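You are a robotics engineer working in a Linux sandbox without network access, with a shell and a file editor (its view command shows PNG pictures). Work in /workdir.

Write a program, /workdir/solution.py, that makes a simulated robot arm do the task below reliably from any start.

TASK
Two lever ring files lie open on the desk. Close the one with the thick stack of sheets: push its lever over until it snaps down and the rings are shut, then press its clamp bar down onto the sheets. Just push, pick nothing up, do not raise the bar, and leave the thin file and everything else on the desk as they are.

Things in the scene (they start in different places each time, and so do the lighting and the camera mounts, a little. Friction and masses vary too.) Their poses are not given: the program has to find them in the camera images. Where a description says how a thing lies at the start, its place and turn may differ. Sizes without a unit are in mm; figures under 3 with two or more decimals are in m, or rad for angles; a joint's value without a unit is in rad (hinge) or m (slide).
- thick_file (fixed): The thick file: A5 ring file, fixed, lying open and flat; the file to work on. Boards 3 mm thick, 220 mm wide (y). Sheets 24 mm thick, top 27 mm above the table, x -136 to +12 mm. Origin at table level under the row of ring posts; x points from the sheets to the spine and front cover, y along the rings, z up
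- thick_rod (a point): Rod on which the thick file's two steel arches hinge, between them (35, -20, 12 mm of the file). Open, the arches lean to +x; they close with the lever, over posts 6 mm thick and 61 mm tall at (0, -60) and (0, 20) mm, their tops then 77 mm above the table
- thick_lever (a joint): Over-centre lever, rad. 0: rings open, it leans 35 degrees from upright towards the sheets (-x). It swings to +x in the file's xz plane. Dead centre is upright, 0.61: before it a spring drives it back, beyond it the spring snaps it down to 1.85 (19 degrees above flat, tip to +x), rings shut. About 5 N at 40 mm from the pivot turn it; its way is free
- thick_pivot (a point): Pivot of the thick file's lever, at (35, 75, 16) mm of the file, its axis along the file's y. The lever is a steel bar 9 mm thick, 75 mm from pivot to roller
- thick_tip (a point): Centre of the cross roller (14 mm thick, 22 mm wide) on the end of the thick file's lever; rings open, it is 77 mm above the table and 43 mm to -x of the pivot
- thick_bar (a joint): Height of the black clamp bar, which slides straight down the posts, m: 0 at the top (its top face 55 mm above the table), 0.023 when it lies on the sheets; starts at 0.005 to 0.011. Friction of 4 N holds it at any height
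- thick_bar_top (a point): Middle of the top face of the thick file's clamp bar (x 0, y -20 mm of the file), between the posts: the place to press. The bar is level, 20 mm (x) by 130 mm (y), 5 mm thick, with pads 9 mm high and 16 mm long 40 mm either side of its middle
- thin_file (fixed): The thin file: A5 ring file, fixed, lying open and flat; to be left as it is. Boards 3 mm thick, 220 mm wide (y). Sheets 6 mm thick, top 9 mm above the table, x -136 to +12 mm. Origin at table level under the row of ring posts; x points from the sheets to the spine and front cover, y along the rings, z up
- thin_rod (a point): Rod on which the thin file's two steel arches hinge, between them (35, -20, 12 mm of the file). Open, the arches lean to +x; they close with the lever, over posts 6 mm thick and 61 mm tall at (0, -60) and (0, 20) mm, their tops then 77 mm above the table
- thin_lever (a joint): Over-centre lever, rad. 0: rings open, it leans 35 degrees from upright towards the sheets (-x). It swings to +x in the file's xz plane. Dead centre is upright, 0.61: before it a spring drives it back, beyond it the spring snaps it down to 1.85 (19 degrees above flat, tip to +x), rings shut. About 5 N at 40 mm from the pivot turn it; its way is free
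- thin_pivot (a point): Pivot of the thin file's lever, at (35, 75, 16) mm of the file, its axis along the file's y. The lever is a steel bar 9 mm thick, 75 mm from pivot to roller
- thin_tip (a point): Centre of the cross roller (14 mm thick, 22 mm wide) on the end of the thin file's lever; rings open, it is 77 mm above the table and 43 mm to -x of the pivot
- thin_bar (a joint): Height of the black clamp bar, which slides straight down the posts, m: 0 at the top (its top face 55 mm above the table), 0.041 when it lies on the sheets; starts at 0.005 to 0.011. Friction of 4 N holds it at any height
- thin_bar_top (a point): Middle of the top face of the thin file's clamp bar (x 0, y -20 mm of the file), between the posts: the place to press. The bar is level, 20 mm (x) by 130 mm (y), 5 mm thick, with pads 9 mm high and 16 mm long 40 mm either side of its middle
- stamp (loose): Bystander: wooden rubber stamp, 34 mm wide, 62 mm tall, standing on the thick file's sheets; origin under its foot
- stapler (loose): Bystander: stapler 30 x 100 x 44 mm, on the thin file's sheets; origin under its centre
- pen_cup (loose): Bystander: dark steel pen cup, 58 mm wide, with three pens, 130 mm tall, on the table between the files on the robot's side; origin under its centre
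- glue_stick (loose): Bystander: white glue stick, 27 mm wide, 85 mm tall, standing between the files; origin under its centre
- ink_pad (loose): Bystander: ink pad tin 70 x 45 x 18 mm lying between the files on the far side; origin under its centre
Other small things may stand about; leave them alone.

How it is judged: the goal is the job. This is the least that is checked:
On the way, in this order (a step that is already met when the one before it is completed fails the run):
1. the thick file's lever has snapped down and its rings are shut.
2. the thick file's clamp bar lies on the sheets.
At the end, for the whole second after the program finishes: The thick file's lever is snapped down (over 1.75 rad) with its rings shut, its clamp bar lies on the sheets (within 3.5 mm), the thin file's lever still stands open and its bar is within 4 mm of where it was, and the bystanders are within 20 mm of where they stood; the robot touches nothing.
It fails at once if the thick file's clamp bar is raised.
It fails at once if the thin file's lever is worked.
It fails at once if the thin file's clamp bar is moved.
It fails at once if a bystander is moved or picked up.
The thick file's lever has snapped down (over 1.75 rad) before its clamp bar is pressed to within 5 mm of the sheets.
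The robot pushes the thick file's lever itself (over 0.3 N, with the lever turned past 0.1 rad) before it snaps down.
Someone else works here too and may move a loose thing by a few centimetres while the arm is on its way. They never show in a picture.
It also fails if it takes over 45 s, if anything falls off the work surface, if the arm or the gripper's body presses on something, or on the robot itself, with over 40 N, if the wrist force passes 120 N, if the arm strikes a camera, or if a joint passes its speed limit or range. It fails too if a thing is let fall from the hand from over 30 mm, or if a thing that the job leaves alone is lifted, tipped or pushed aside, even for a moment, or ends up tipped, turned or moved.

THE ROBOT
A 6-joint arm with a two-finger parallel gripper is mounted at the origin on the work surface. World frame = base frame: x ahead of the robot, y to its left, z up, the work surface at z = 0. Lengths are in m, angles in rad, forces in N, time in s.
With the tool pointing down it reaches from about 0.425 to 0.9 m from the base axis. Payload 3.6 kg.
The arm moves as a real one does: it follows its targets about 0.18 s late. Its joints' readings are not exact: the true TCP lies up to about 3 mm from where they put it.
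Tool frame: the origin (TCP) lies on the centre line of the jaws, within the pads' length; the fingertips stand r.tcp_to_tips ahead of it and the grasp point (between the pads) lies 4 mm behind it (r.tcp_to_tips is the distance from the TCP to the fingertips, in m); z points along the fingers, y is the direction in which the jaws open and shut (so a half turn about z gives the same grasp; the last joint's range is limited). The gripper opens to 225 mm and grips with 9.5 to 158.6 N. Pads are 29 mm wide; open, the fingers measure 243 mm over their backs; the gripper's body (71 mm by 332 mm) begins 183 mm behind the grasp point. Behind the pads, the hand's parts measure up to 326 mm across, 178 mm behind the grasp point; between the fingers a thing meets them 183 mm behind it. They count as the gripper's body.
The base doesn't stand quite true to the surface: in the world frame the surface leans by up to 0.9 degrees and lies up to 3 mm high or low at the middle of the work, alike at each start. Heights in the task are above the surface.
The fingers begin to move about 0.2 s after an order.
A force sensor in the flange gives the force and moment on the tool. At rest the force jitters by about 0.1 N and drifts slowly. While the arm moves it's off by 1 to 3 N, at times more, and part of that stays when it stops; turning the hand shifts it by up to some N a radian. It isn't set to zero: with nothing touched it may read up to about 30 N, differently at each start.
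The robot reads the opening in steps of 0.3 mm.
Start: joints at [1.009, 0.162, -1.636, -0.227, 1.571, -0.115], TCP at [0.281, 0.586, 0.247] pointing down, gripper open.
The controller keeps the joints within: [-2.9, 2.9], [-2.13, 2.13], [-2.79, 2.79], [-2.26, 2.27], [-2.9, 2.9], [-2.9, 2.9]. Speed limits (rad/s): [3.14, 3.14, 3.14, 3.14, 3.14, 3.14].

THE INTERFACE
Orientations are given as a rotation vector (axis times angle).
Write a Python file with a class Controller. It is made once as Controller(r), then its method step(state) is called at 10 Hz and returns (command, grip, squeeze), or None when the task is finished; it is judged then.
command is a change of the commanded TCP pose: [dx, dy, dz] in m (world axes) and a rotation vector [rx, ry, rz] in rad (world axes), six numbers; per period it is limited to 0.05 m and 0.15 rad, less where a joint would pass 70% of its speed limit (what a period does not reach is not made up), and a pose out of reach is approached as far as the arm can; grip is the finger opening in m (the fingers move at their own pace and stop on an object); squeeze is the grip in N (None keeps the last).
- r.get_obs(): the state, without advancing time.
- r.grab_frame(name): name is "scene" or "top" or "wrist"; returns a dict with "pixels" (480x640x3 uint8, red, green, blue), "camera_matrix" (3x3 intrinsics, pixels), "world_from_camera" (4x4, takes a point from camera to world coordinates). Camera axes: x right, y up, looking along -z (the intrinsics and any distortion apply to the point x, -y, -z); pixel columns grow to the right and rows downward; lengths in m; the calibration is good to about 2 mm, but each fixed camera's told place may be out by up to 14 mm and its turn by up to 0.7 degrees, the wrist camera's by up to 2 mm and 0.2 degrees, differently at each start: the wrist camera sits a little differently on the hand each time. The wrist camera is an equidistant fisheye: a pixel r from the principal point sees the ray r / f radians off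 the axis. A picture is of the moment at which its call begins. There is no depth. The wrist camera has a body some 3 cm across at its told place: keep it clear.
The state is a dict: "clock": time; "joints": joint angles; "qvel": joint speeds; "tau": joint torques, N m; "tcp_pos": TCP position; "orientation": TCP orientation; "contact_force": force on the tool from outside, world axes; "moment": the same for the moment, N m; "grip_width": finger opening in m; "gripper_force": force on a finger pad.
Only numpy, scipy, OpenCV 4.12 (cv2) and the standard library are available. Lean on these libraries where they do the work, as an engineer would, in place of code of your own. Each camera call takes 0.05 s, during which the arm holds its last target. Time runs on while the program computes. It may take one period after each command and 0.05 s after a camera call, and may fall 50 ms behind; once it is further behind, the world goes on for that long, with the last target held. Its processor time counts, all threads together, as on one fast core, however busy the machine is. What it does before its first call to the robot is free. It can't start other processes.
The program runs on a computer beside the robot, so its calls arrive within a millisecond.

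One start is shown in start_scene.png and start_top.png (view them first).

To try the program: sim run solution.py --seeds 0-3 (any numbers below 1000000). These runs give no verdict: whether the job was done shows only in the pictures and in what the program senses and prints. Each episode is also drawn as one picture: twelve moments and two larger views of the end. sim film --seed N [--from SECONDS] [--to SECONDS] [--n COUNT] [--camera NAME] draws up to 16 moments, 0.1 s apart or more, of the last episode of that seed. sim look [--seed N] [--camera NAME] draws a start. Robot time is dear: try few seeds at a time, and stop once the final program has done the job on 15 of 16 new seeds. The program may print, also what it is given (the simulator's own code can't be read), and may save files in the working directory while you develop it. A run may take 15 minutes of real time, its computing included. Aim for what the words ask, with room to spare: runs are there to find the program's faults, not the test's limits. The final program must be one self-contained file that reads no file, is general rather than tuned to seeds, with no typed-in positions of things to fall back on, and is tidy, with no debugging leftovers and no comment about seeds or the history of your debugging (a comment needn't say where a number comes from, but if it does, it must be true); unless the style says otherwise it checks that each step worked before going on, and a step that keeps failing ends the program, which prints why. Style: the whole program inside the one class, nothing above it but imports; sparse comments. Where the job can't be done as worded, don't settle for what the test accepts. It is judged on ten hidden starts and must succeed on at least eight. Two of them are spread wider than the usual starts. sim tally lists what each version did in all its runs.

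View /workdir/start_scene.png

View /workdir/start_top.png

```bash
cd /workdir; ls -la; sim --help; nproc; python3 -V
```

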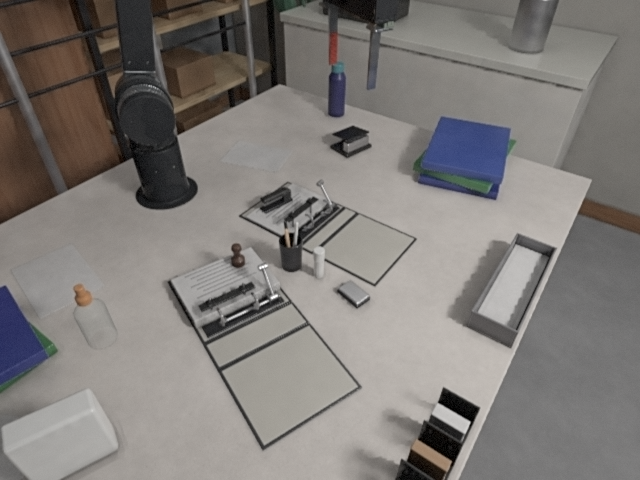

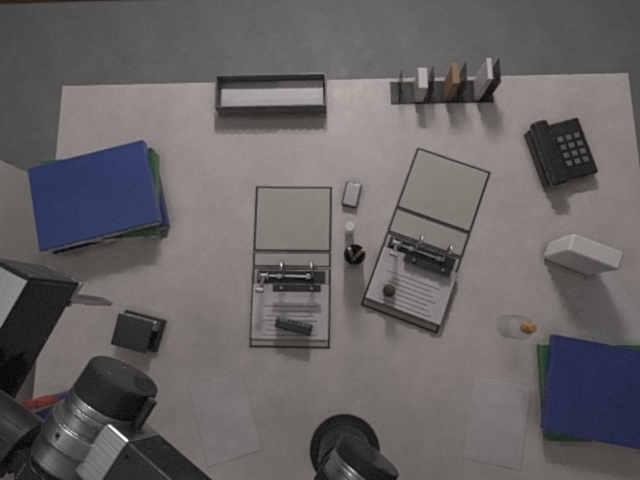

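```text
total 792
drwxr-xr-x  3 agent agent   4096 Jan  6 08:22 .
drwxr-xr-x 23 root  root    4096 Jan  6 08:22 ..
drwxr-xr-x  2 agent agent   4096 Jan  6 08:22 pics
-rw-r--r--  1 agent agent 398520 Jan  1  1970 start_scene.png
-rw-r--r--  1 agent agent 395294 Jan  1  1970 start_top.png
usage: sim [-h] {run,look,film,tally} ...

positional arguments:
  {run,look,film,tally}

options:
  -h, --help            show this help message and exit
4
Python 3.13.15
```

```bash
cd /workdir; sim run --help; sim look --help; sim film --help; sim tally; ls pics; for s in 0 1; do sim look --seed $s --camera top; done; sim look --seed 0 --camera wrist
```

```text
usage: sim run [-h] [--seeds SEEDS] [--film] program

positional arguments:
  program

options:
  -h, --help     show this help message and exit
  --seeds SEEDS
  --film
usage: sim look [-h] [--seed SEED] [--camera CAMERA]

options:
  -h, --help       show this help message and exit
  --seed SEED
  --camera CAMERA
usage: sim film [-h] [--seed SEED] [--from START] [--to STOP] [--n N]
                [--camera CAMERA]

options:
  -h, --help       show this help message and exit
  --seed SEED
  --from START
  --to STOP
  --n N
  --camera CAMERA
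no runs yet
picture: /workdir/pics/look_1.png
picture: /workdir/pics/look_2.png
picture: /workdir/pics/look_3.png
```

```bash
cd /workdir; for s in 2 3 4 5 6 7; do sim look --seed $s --camera top; done; python3 -c "
import cv2,numpy as np
ims=[cv2.imread(f'pics/look_{i}.png') for i in range(1,10)]
print([i.shape for i in ims])
cv2.imwrite('m.png',np.vstack([np.hstack(ims[i*3:i*3+3]) for i in range(3)]))"
```

View /workdir/m.png

```text
picture: /workdir/pics/look_4.png
picture: /workdir/pics/look_5.png
picture: /workdir/pics/look_6.png
picture: /workdir/pics/look_7.png
picture: /workdir/pics/look_8.png
picture: /workdir/pics/look_9.png
[(480, 640, 3), (480, 640, 3), (480, 640, 3), (480, 640, 3), (480, 640, 3), (480, 640, 3), (480, 640, 3), (480, 640, 3), (480, 640, 3)]
```

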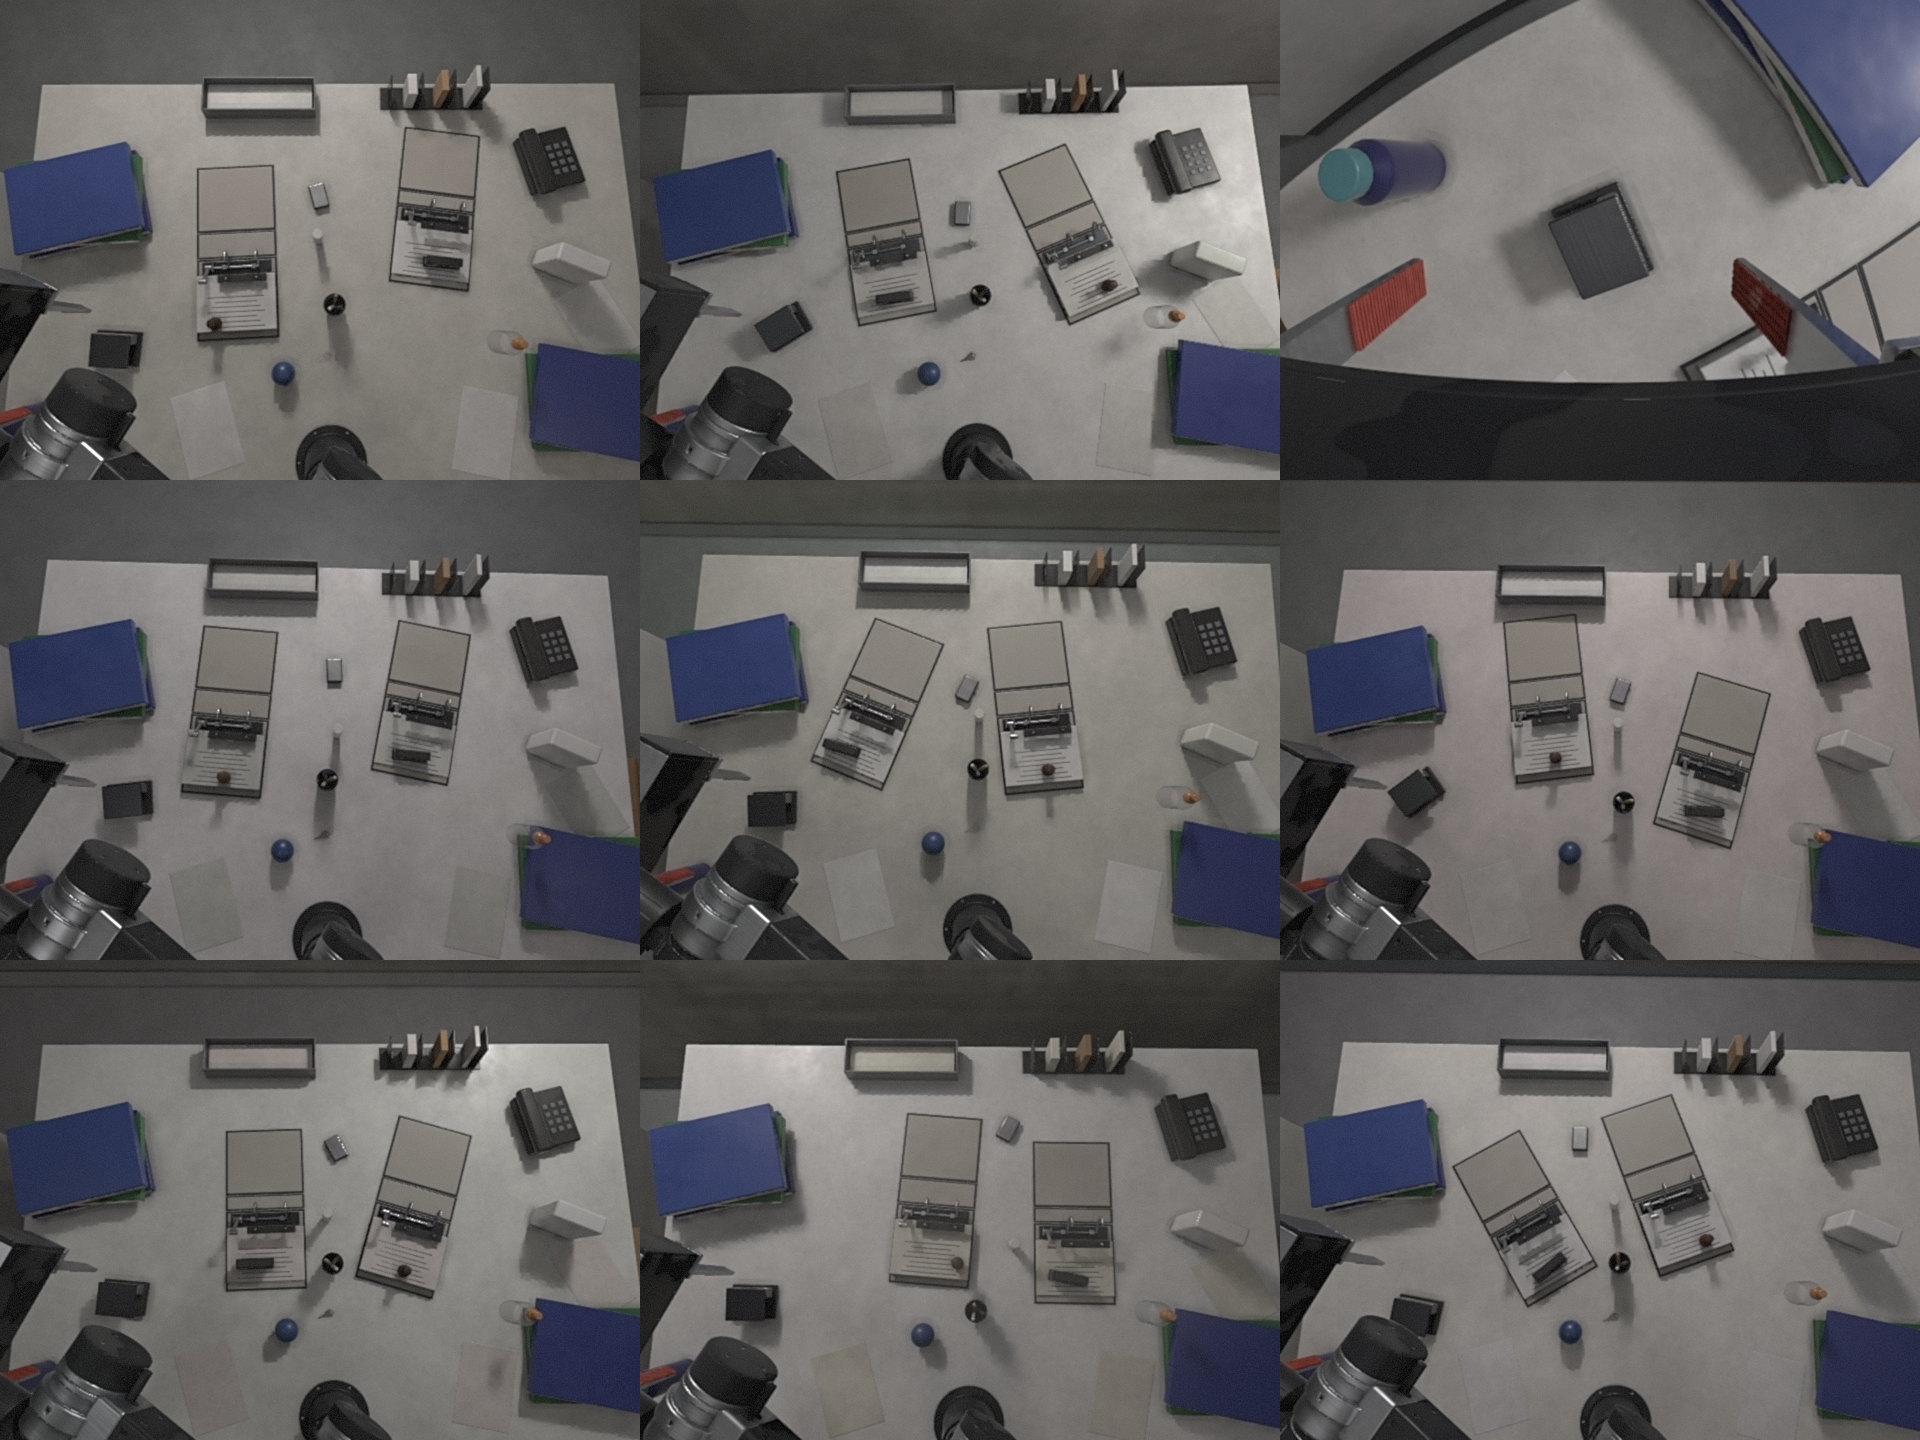

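```bash
cd /workdir; mkdir -p d; cat > probe.py <<'E'
import numpy as np, pickle, os, glob
class Controller:
    def __init__(s,r):
        s.r=r
        print([a for a in dir(r) if not a.startswith('_')], r.tcp_to_tips)
    def step(s,st):
        np.set_printoptions(precision=4,suppress=True)
        print(st)
        D={'st':st}
        for n in ('scene','top','wrist'):
            f=s.r.grab_frame(n); D[n]=f
            print(n,list(f),f['camera_matrix'],f['world_from_camera'])
        pickle.dump(D,open('d/p%d.pkl'%len(glob.glob('d/p*.pkl')),'wb'))
        return None
E
sim run probe.py --seeds 0; ls d
```

```text
seed 0: ran (1.45 s)
  peaks (forces smoothed over 0.04 s; joint_speed as a share of its limit): {'wrist_N': 0.3, 'joint_speed': 0.0}
  printed:
    ['Unreachable', 'get_obs', 'grab_frame', 'tcp_to_tips'] 0.008
    {'clock': 0.0, 'joints': array([ 1.0087,  0.1618, -1.6363, -0.2264,  1.5708, -0.1154]), 'qvel': array([ 0.001 , -0.0006, -0.0015, -0.0001, -0.0014,  0.0002]), 'tau': array([ -0.0982, -50.357 ,  40.901 , -11.1235,   0.0055,   0.0026]), 'tcp_pos': array([0.2807, 0.586 , 0.2461]), 'orientation': array([ 2.658 ,  1.6739, -0.0012]), 'contact_force': array([  6.8455,  13.2329, -22.17  ]), 'moment': array([ 0.3059, -0.3926, -0.1384]), 'gripper_force': 0.0, 'grip_width': 0.224924}
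    scene ['pixels', 'camera_matrix', 'world_from_camera'] [[454.283    0.     322.3146]
     [  0.     454.283  233.9192]
     [  0.       0.       1.    ]] [[ 0.8155 -0.3784  0.4379  1.0392]
     [ 0.5786  0.5451 -0.6067 -0.6562]
     [-0.0091  0.7481  0.6635  0.8371]
     [ 0.      0.      0.      1.    ]]
    top ['pixels', 'camera_matrix', 'world_from_camera'] [[438.2728   0.     323.3346]
     [  0.     438.2728 245.4277]
     [  0.       0.       1.    ]] [[-0.013   0.9865 -0.1632  0.3716]
     [-0.9999 -0.011   0.013   0.0338]
     [ 0.011   0.1633  0.9865  1.2062]
     [ 0.      0.      0.      1.    ]]
    wrist ['pixels', 'camera_matrix', 'world_from_camera'] [[435.2054   0.     327.1042]
     [  0.     435.2054 243.662 ]
     [  0.       0.       1.    ]] [[ 0.9017  0.4228  0.0905  0.3391]
     [-0.4324  0.8818  0.1886  0.6528]
     [-0.0001 -0.2092  0.9779  0.532 ]
     [ 0.      0.      0.      1.    ]]
1 run
p0.pkl
```

```bash
cd /workdir; cat > lib.py <<'E'
import numpy as np, cv2, pickle
def proj(f,P,fish=False):
    T=f['world_from_camera'];K=f['camera_matrix']
    c=(P-T[:3,3])@T[:3,:3]*[1,-1,-1]
    if fish:
        r=np.hypot(c[...,0],c[...,1])+1e-12; s=np.arctan2(r,c[...,2])/r
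    else: s=1/c[...,2]
    return np.stack([c[...,0]*s*K[0,0]+K[0,2],c[...,1]*s*K[1,1]+K[1,2]],-1)
def rect(f,x0,x1,y0,y1,res,z=0,fish=False,pose=(0,0,0)):
    X,Y=np.meshgrid(np.arange(x0,x1,res),np.arange(y1,y0,-res))
    c,s=np.cos(pose[2]),np.sin(pose[2])
    uv=proj(f,np.stack([pose[0]+c*X-s*Y,pose[1]+s*X+c*Y,0*X+z],-1),fish).astype(np.float32)
    return cv2.remap(f['pixels'],uv[...,0],uv[...,1],cv2.INTER_CUBIC)[...,::-1].copy()
E
python3 -c "
from lib import *
D=pickle.load(open('d/p0.pkl','rb'))
cv2.imwrite('m.png',np.hstack([rect(D[n],.3,1.1,-.5,.5,.001,.003) for n in ('top','scene')]))"
```

View /workdir/m.png

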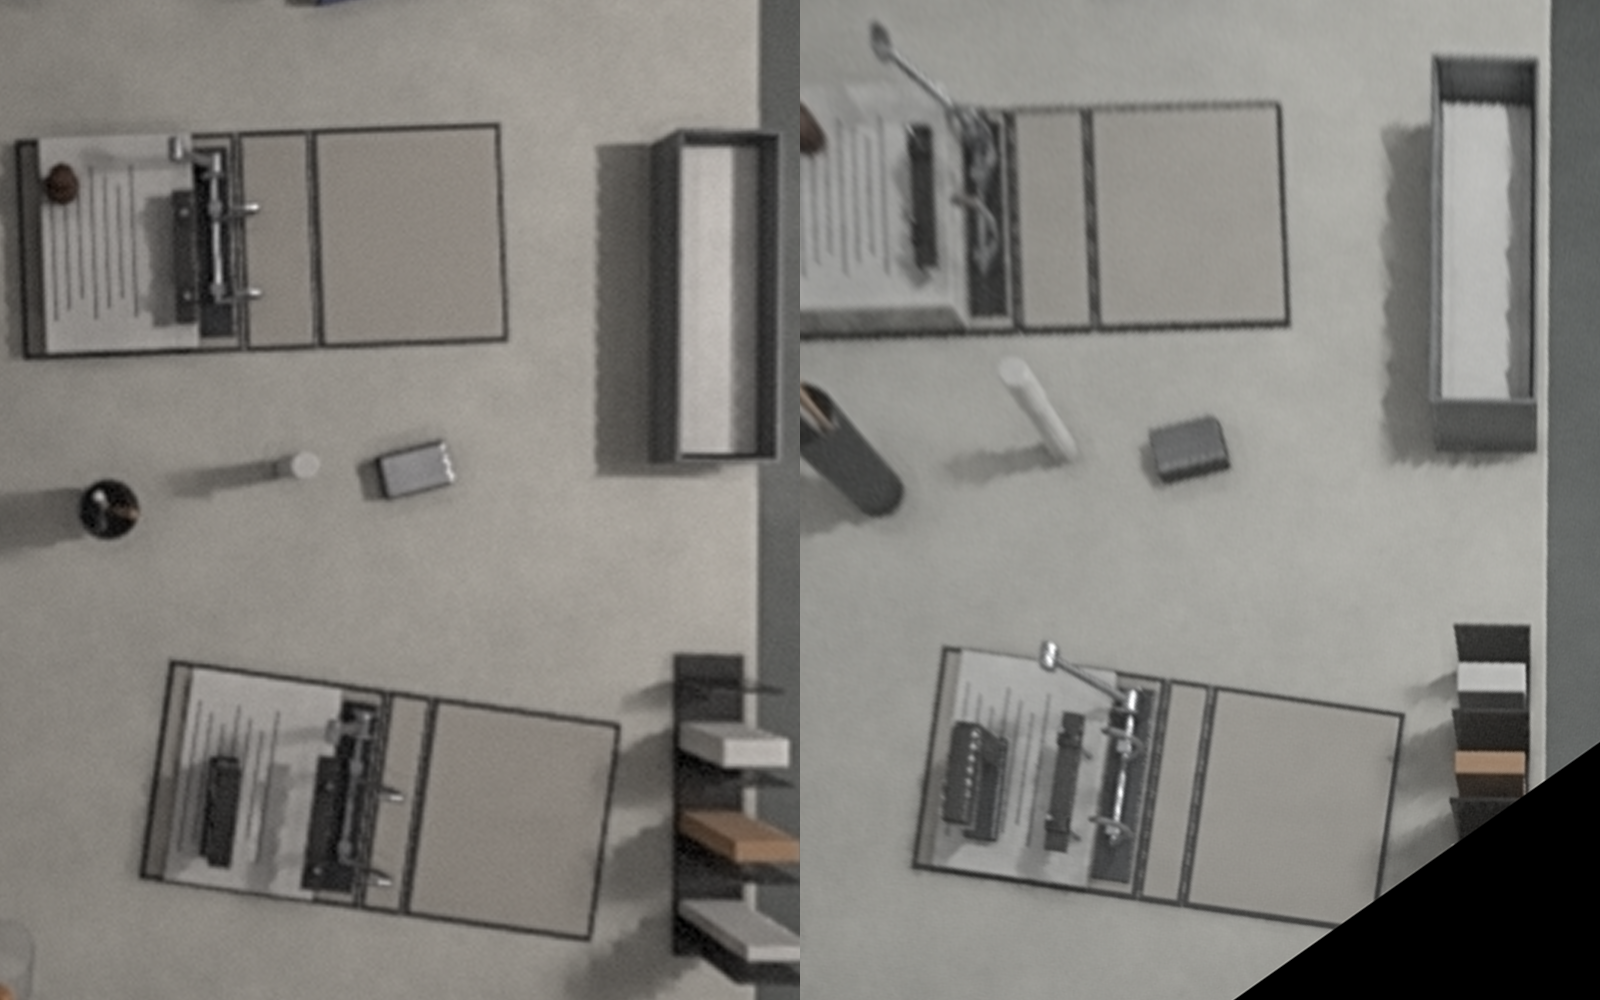

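```bash
cd /workdir; cat > probe.py <<'E'
import numpy as np, pickle, os, glob
from scipy.spatial.transform import Rotation as R
class Controller:
    def __init__(s,r):
        s.r=r; s.g=s.run(); s.grip=0.0; s.L=[]
    def step(s,st):
        s.st=st
        c=next(s.g,None)
        if c is None:
            pickle.dump(s.L,open('d/v0.pkl','wb')); return None
        return c,s.grip,20
    def yaw(s):
        m=R.from_rotvec(s.st['orientation']).as_matrix(); return np.arctan2(m[1,0],m[0,0])
    def go(s,p,yaw):
        d=np.array(p)-s.p; a=yaw-s.y
        n=int(max(np.linalg.norm(d)/.025,abs(a)/.09,3)*1.5)
        u=np.linspace(0,1,n+1); u=np.diff(u*u*(3-2*u))
        for k in u: yield np.r_[d*k,0,0,a*k]
        s.p=np.array(p); s.y=yaw
        for i in range(6):
            yield np.zeros(6)
            print(i,(s.st['tcp_pos']-s.p)*1000,s.yaw()-yaw)
        print(s.st['clock'],s.st['joints'],s.st['contact_force'],s.st['grip_width'])
        s.L.append({'st':s.st,**{n:s.r.grab_frame(n) for n in ('wrist','scene','top')}})
    def run(s):
        np.set_printoptions(precision=3,suppress=True)
        s.p=s.st['tcp_pos'].copy(); s.y=s.yaw()
        yield from s.go([.54,.33,.22],-np.pi/2)
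        yield from s.go([.46,.337,.125],-np.pi/2)
        yield from s.go([.48,.24,.125],-np.pi/2)
        yield from s.go([.48,.24,.2],-np.pi/2)
        yield from s.go([.65,-.22,.2],-np.pi/2)
        yield from s.go([.61,-.22,.14],-np.pi/2)
E
sim run probe.py --seeds 0; python3 -c "
from lib import *
L=pickle.load(open('d/v0.pkl','rb'))
I=[l['wrist']['pixels'][...,::-1] for l in L]; I[3]=L[1]['scene']['pixels'][...,::-1]
cv2.imwrite('m.png',np.vstack([np.hstack(I[:3]),np.hstack(I[3:])]))"
```

View /workdir/m.png

```text
seed 0: ran (15.1 s)
  peaks (forces smoothed over 0.04 s; joint_speed as a share of its limit): {'wrist_N': 5.29, 'joint_speed': 0.23}
  printed:
    0 [-0.96   0.587  0.446] 0.005985443769032539
    1 [-0.403  0.357  0.369] 0.0020378334424064892
    2 [-0.127  0.287  0.368] 0.000614539700854122
    3 [-0.018  0.293  0.409] 0.00018147186804728932
    4 [0.072 0.284 0.449] 5.7525296189187e-05
    5 [0.086 0.264 0.442] -5.035049978663331e-05
    5.0 [ 0.43   0.139 -1.741 -0.309  1.571  2.001] [  6.847  -2.007 -21.904] 0.000554
    0 [ 9.379 -1.259  5.639] -0.004800436384607032
    1 [ 4.804 -0.838  1.66 ] -0.0038789693635019606
    2 [ 2.665 -0.321  0.792] -0.002472365221468209
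    3 [1.564 0.029 0.697] -0.001510524795854007
    4 [0.941 0.206 0.678] -0.0008387930560029844
    5 [0.549 0.309 0.658] -0.0003465584099171526
    6.45 [ 0.501  0.106 -2.089 -0.625  1.571  2.072] [  7.68   -2.082 -21.956] 0.000554
    0 [-2.525 13.116  0.72 ] -0.0020233817611201577
    1 [-1.016  5.24   0.631] -0.0012092329738457863
    2 [-0.412  2.266  0.554] -0.0005928751240946717
    3 [-0.163  1.193  0.514] -0.0002835497427604583
    4 [-0.031  0.722  0.483] -0.00011522421786924752
    5 [0.033 0.488 0.47 ] -0.00013350374481557736
    7.7 [ 0.325  0.03  -2.174 -0.633  1.571  1.896] [  7.514  -1.722 -22.111] 0.000554
    0 [ -0.626   0.011 -14.305] -0.00017756889154174615
    1 [-0.856 -0.059 -6.084] -0.00016385050791822842
    2 [-0.971 -0.09  -2.92 ] -0.00013439886942756551
    3 [-0.664  0.012 -1.391] -0.00012210909094489963
    4 [-0.385  0.109 -0.619] -0.00012880007579174624
    5 [-0.155  0.183 -0.149] -0.00017543615394455259
    8.85 [ 0.324 -0.067 -2.021 -0.382  1.571  1.895] [  7.224  -2.021 -22.584] 0.000554
    0 [-0.676  2.56   0.48 ] -2.4565038296620045e-05
    1 [-0.115  1.078  0.513] 3.084286203414166e-05
    2 [0.092 0.608 0.533] 0.00015536469792154506
    3 [0.16  0.453 0.541] 0.0001630838357020714
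    4 [0.203 0.383 0.59 ] 0.00017226951994397943
    5 [0.163 0.35  0.523] 6.344302096894516e-05
    12.5 [-0.435  0.273 -1.632 -0.335  1.571  1.136] [  7.347  -1.705 -21.88 ] 0.000554
    0 [ 7.071 -0.046  6.697] -2.1981669953374805e-05
    1 [2.63  0.094 0.718] -0.00011634276198901894
    2 [ 1.346  0.046 -0.106] -6.253973416447955e-05
    3 [0.813 0.071 0.11 ] -3.973799428824698e-05
    4 [0.52  0.153 0.362] 6.253707128989205e-05
    5 [0.392 0.222 0.521] 5.60930999040643e-05
    13.65 [-0.461  0.252 -1.853 -0.534  1.571  1.11 ] [  7.308  -2.062 -21.935] 0.000554
seed 0 drawn, picture: /workdir/pics/film_2_0.png
1 run
```

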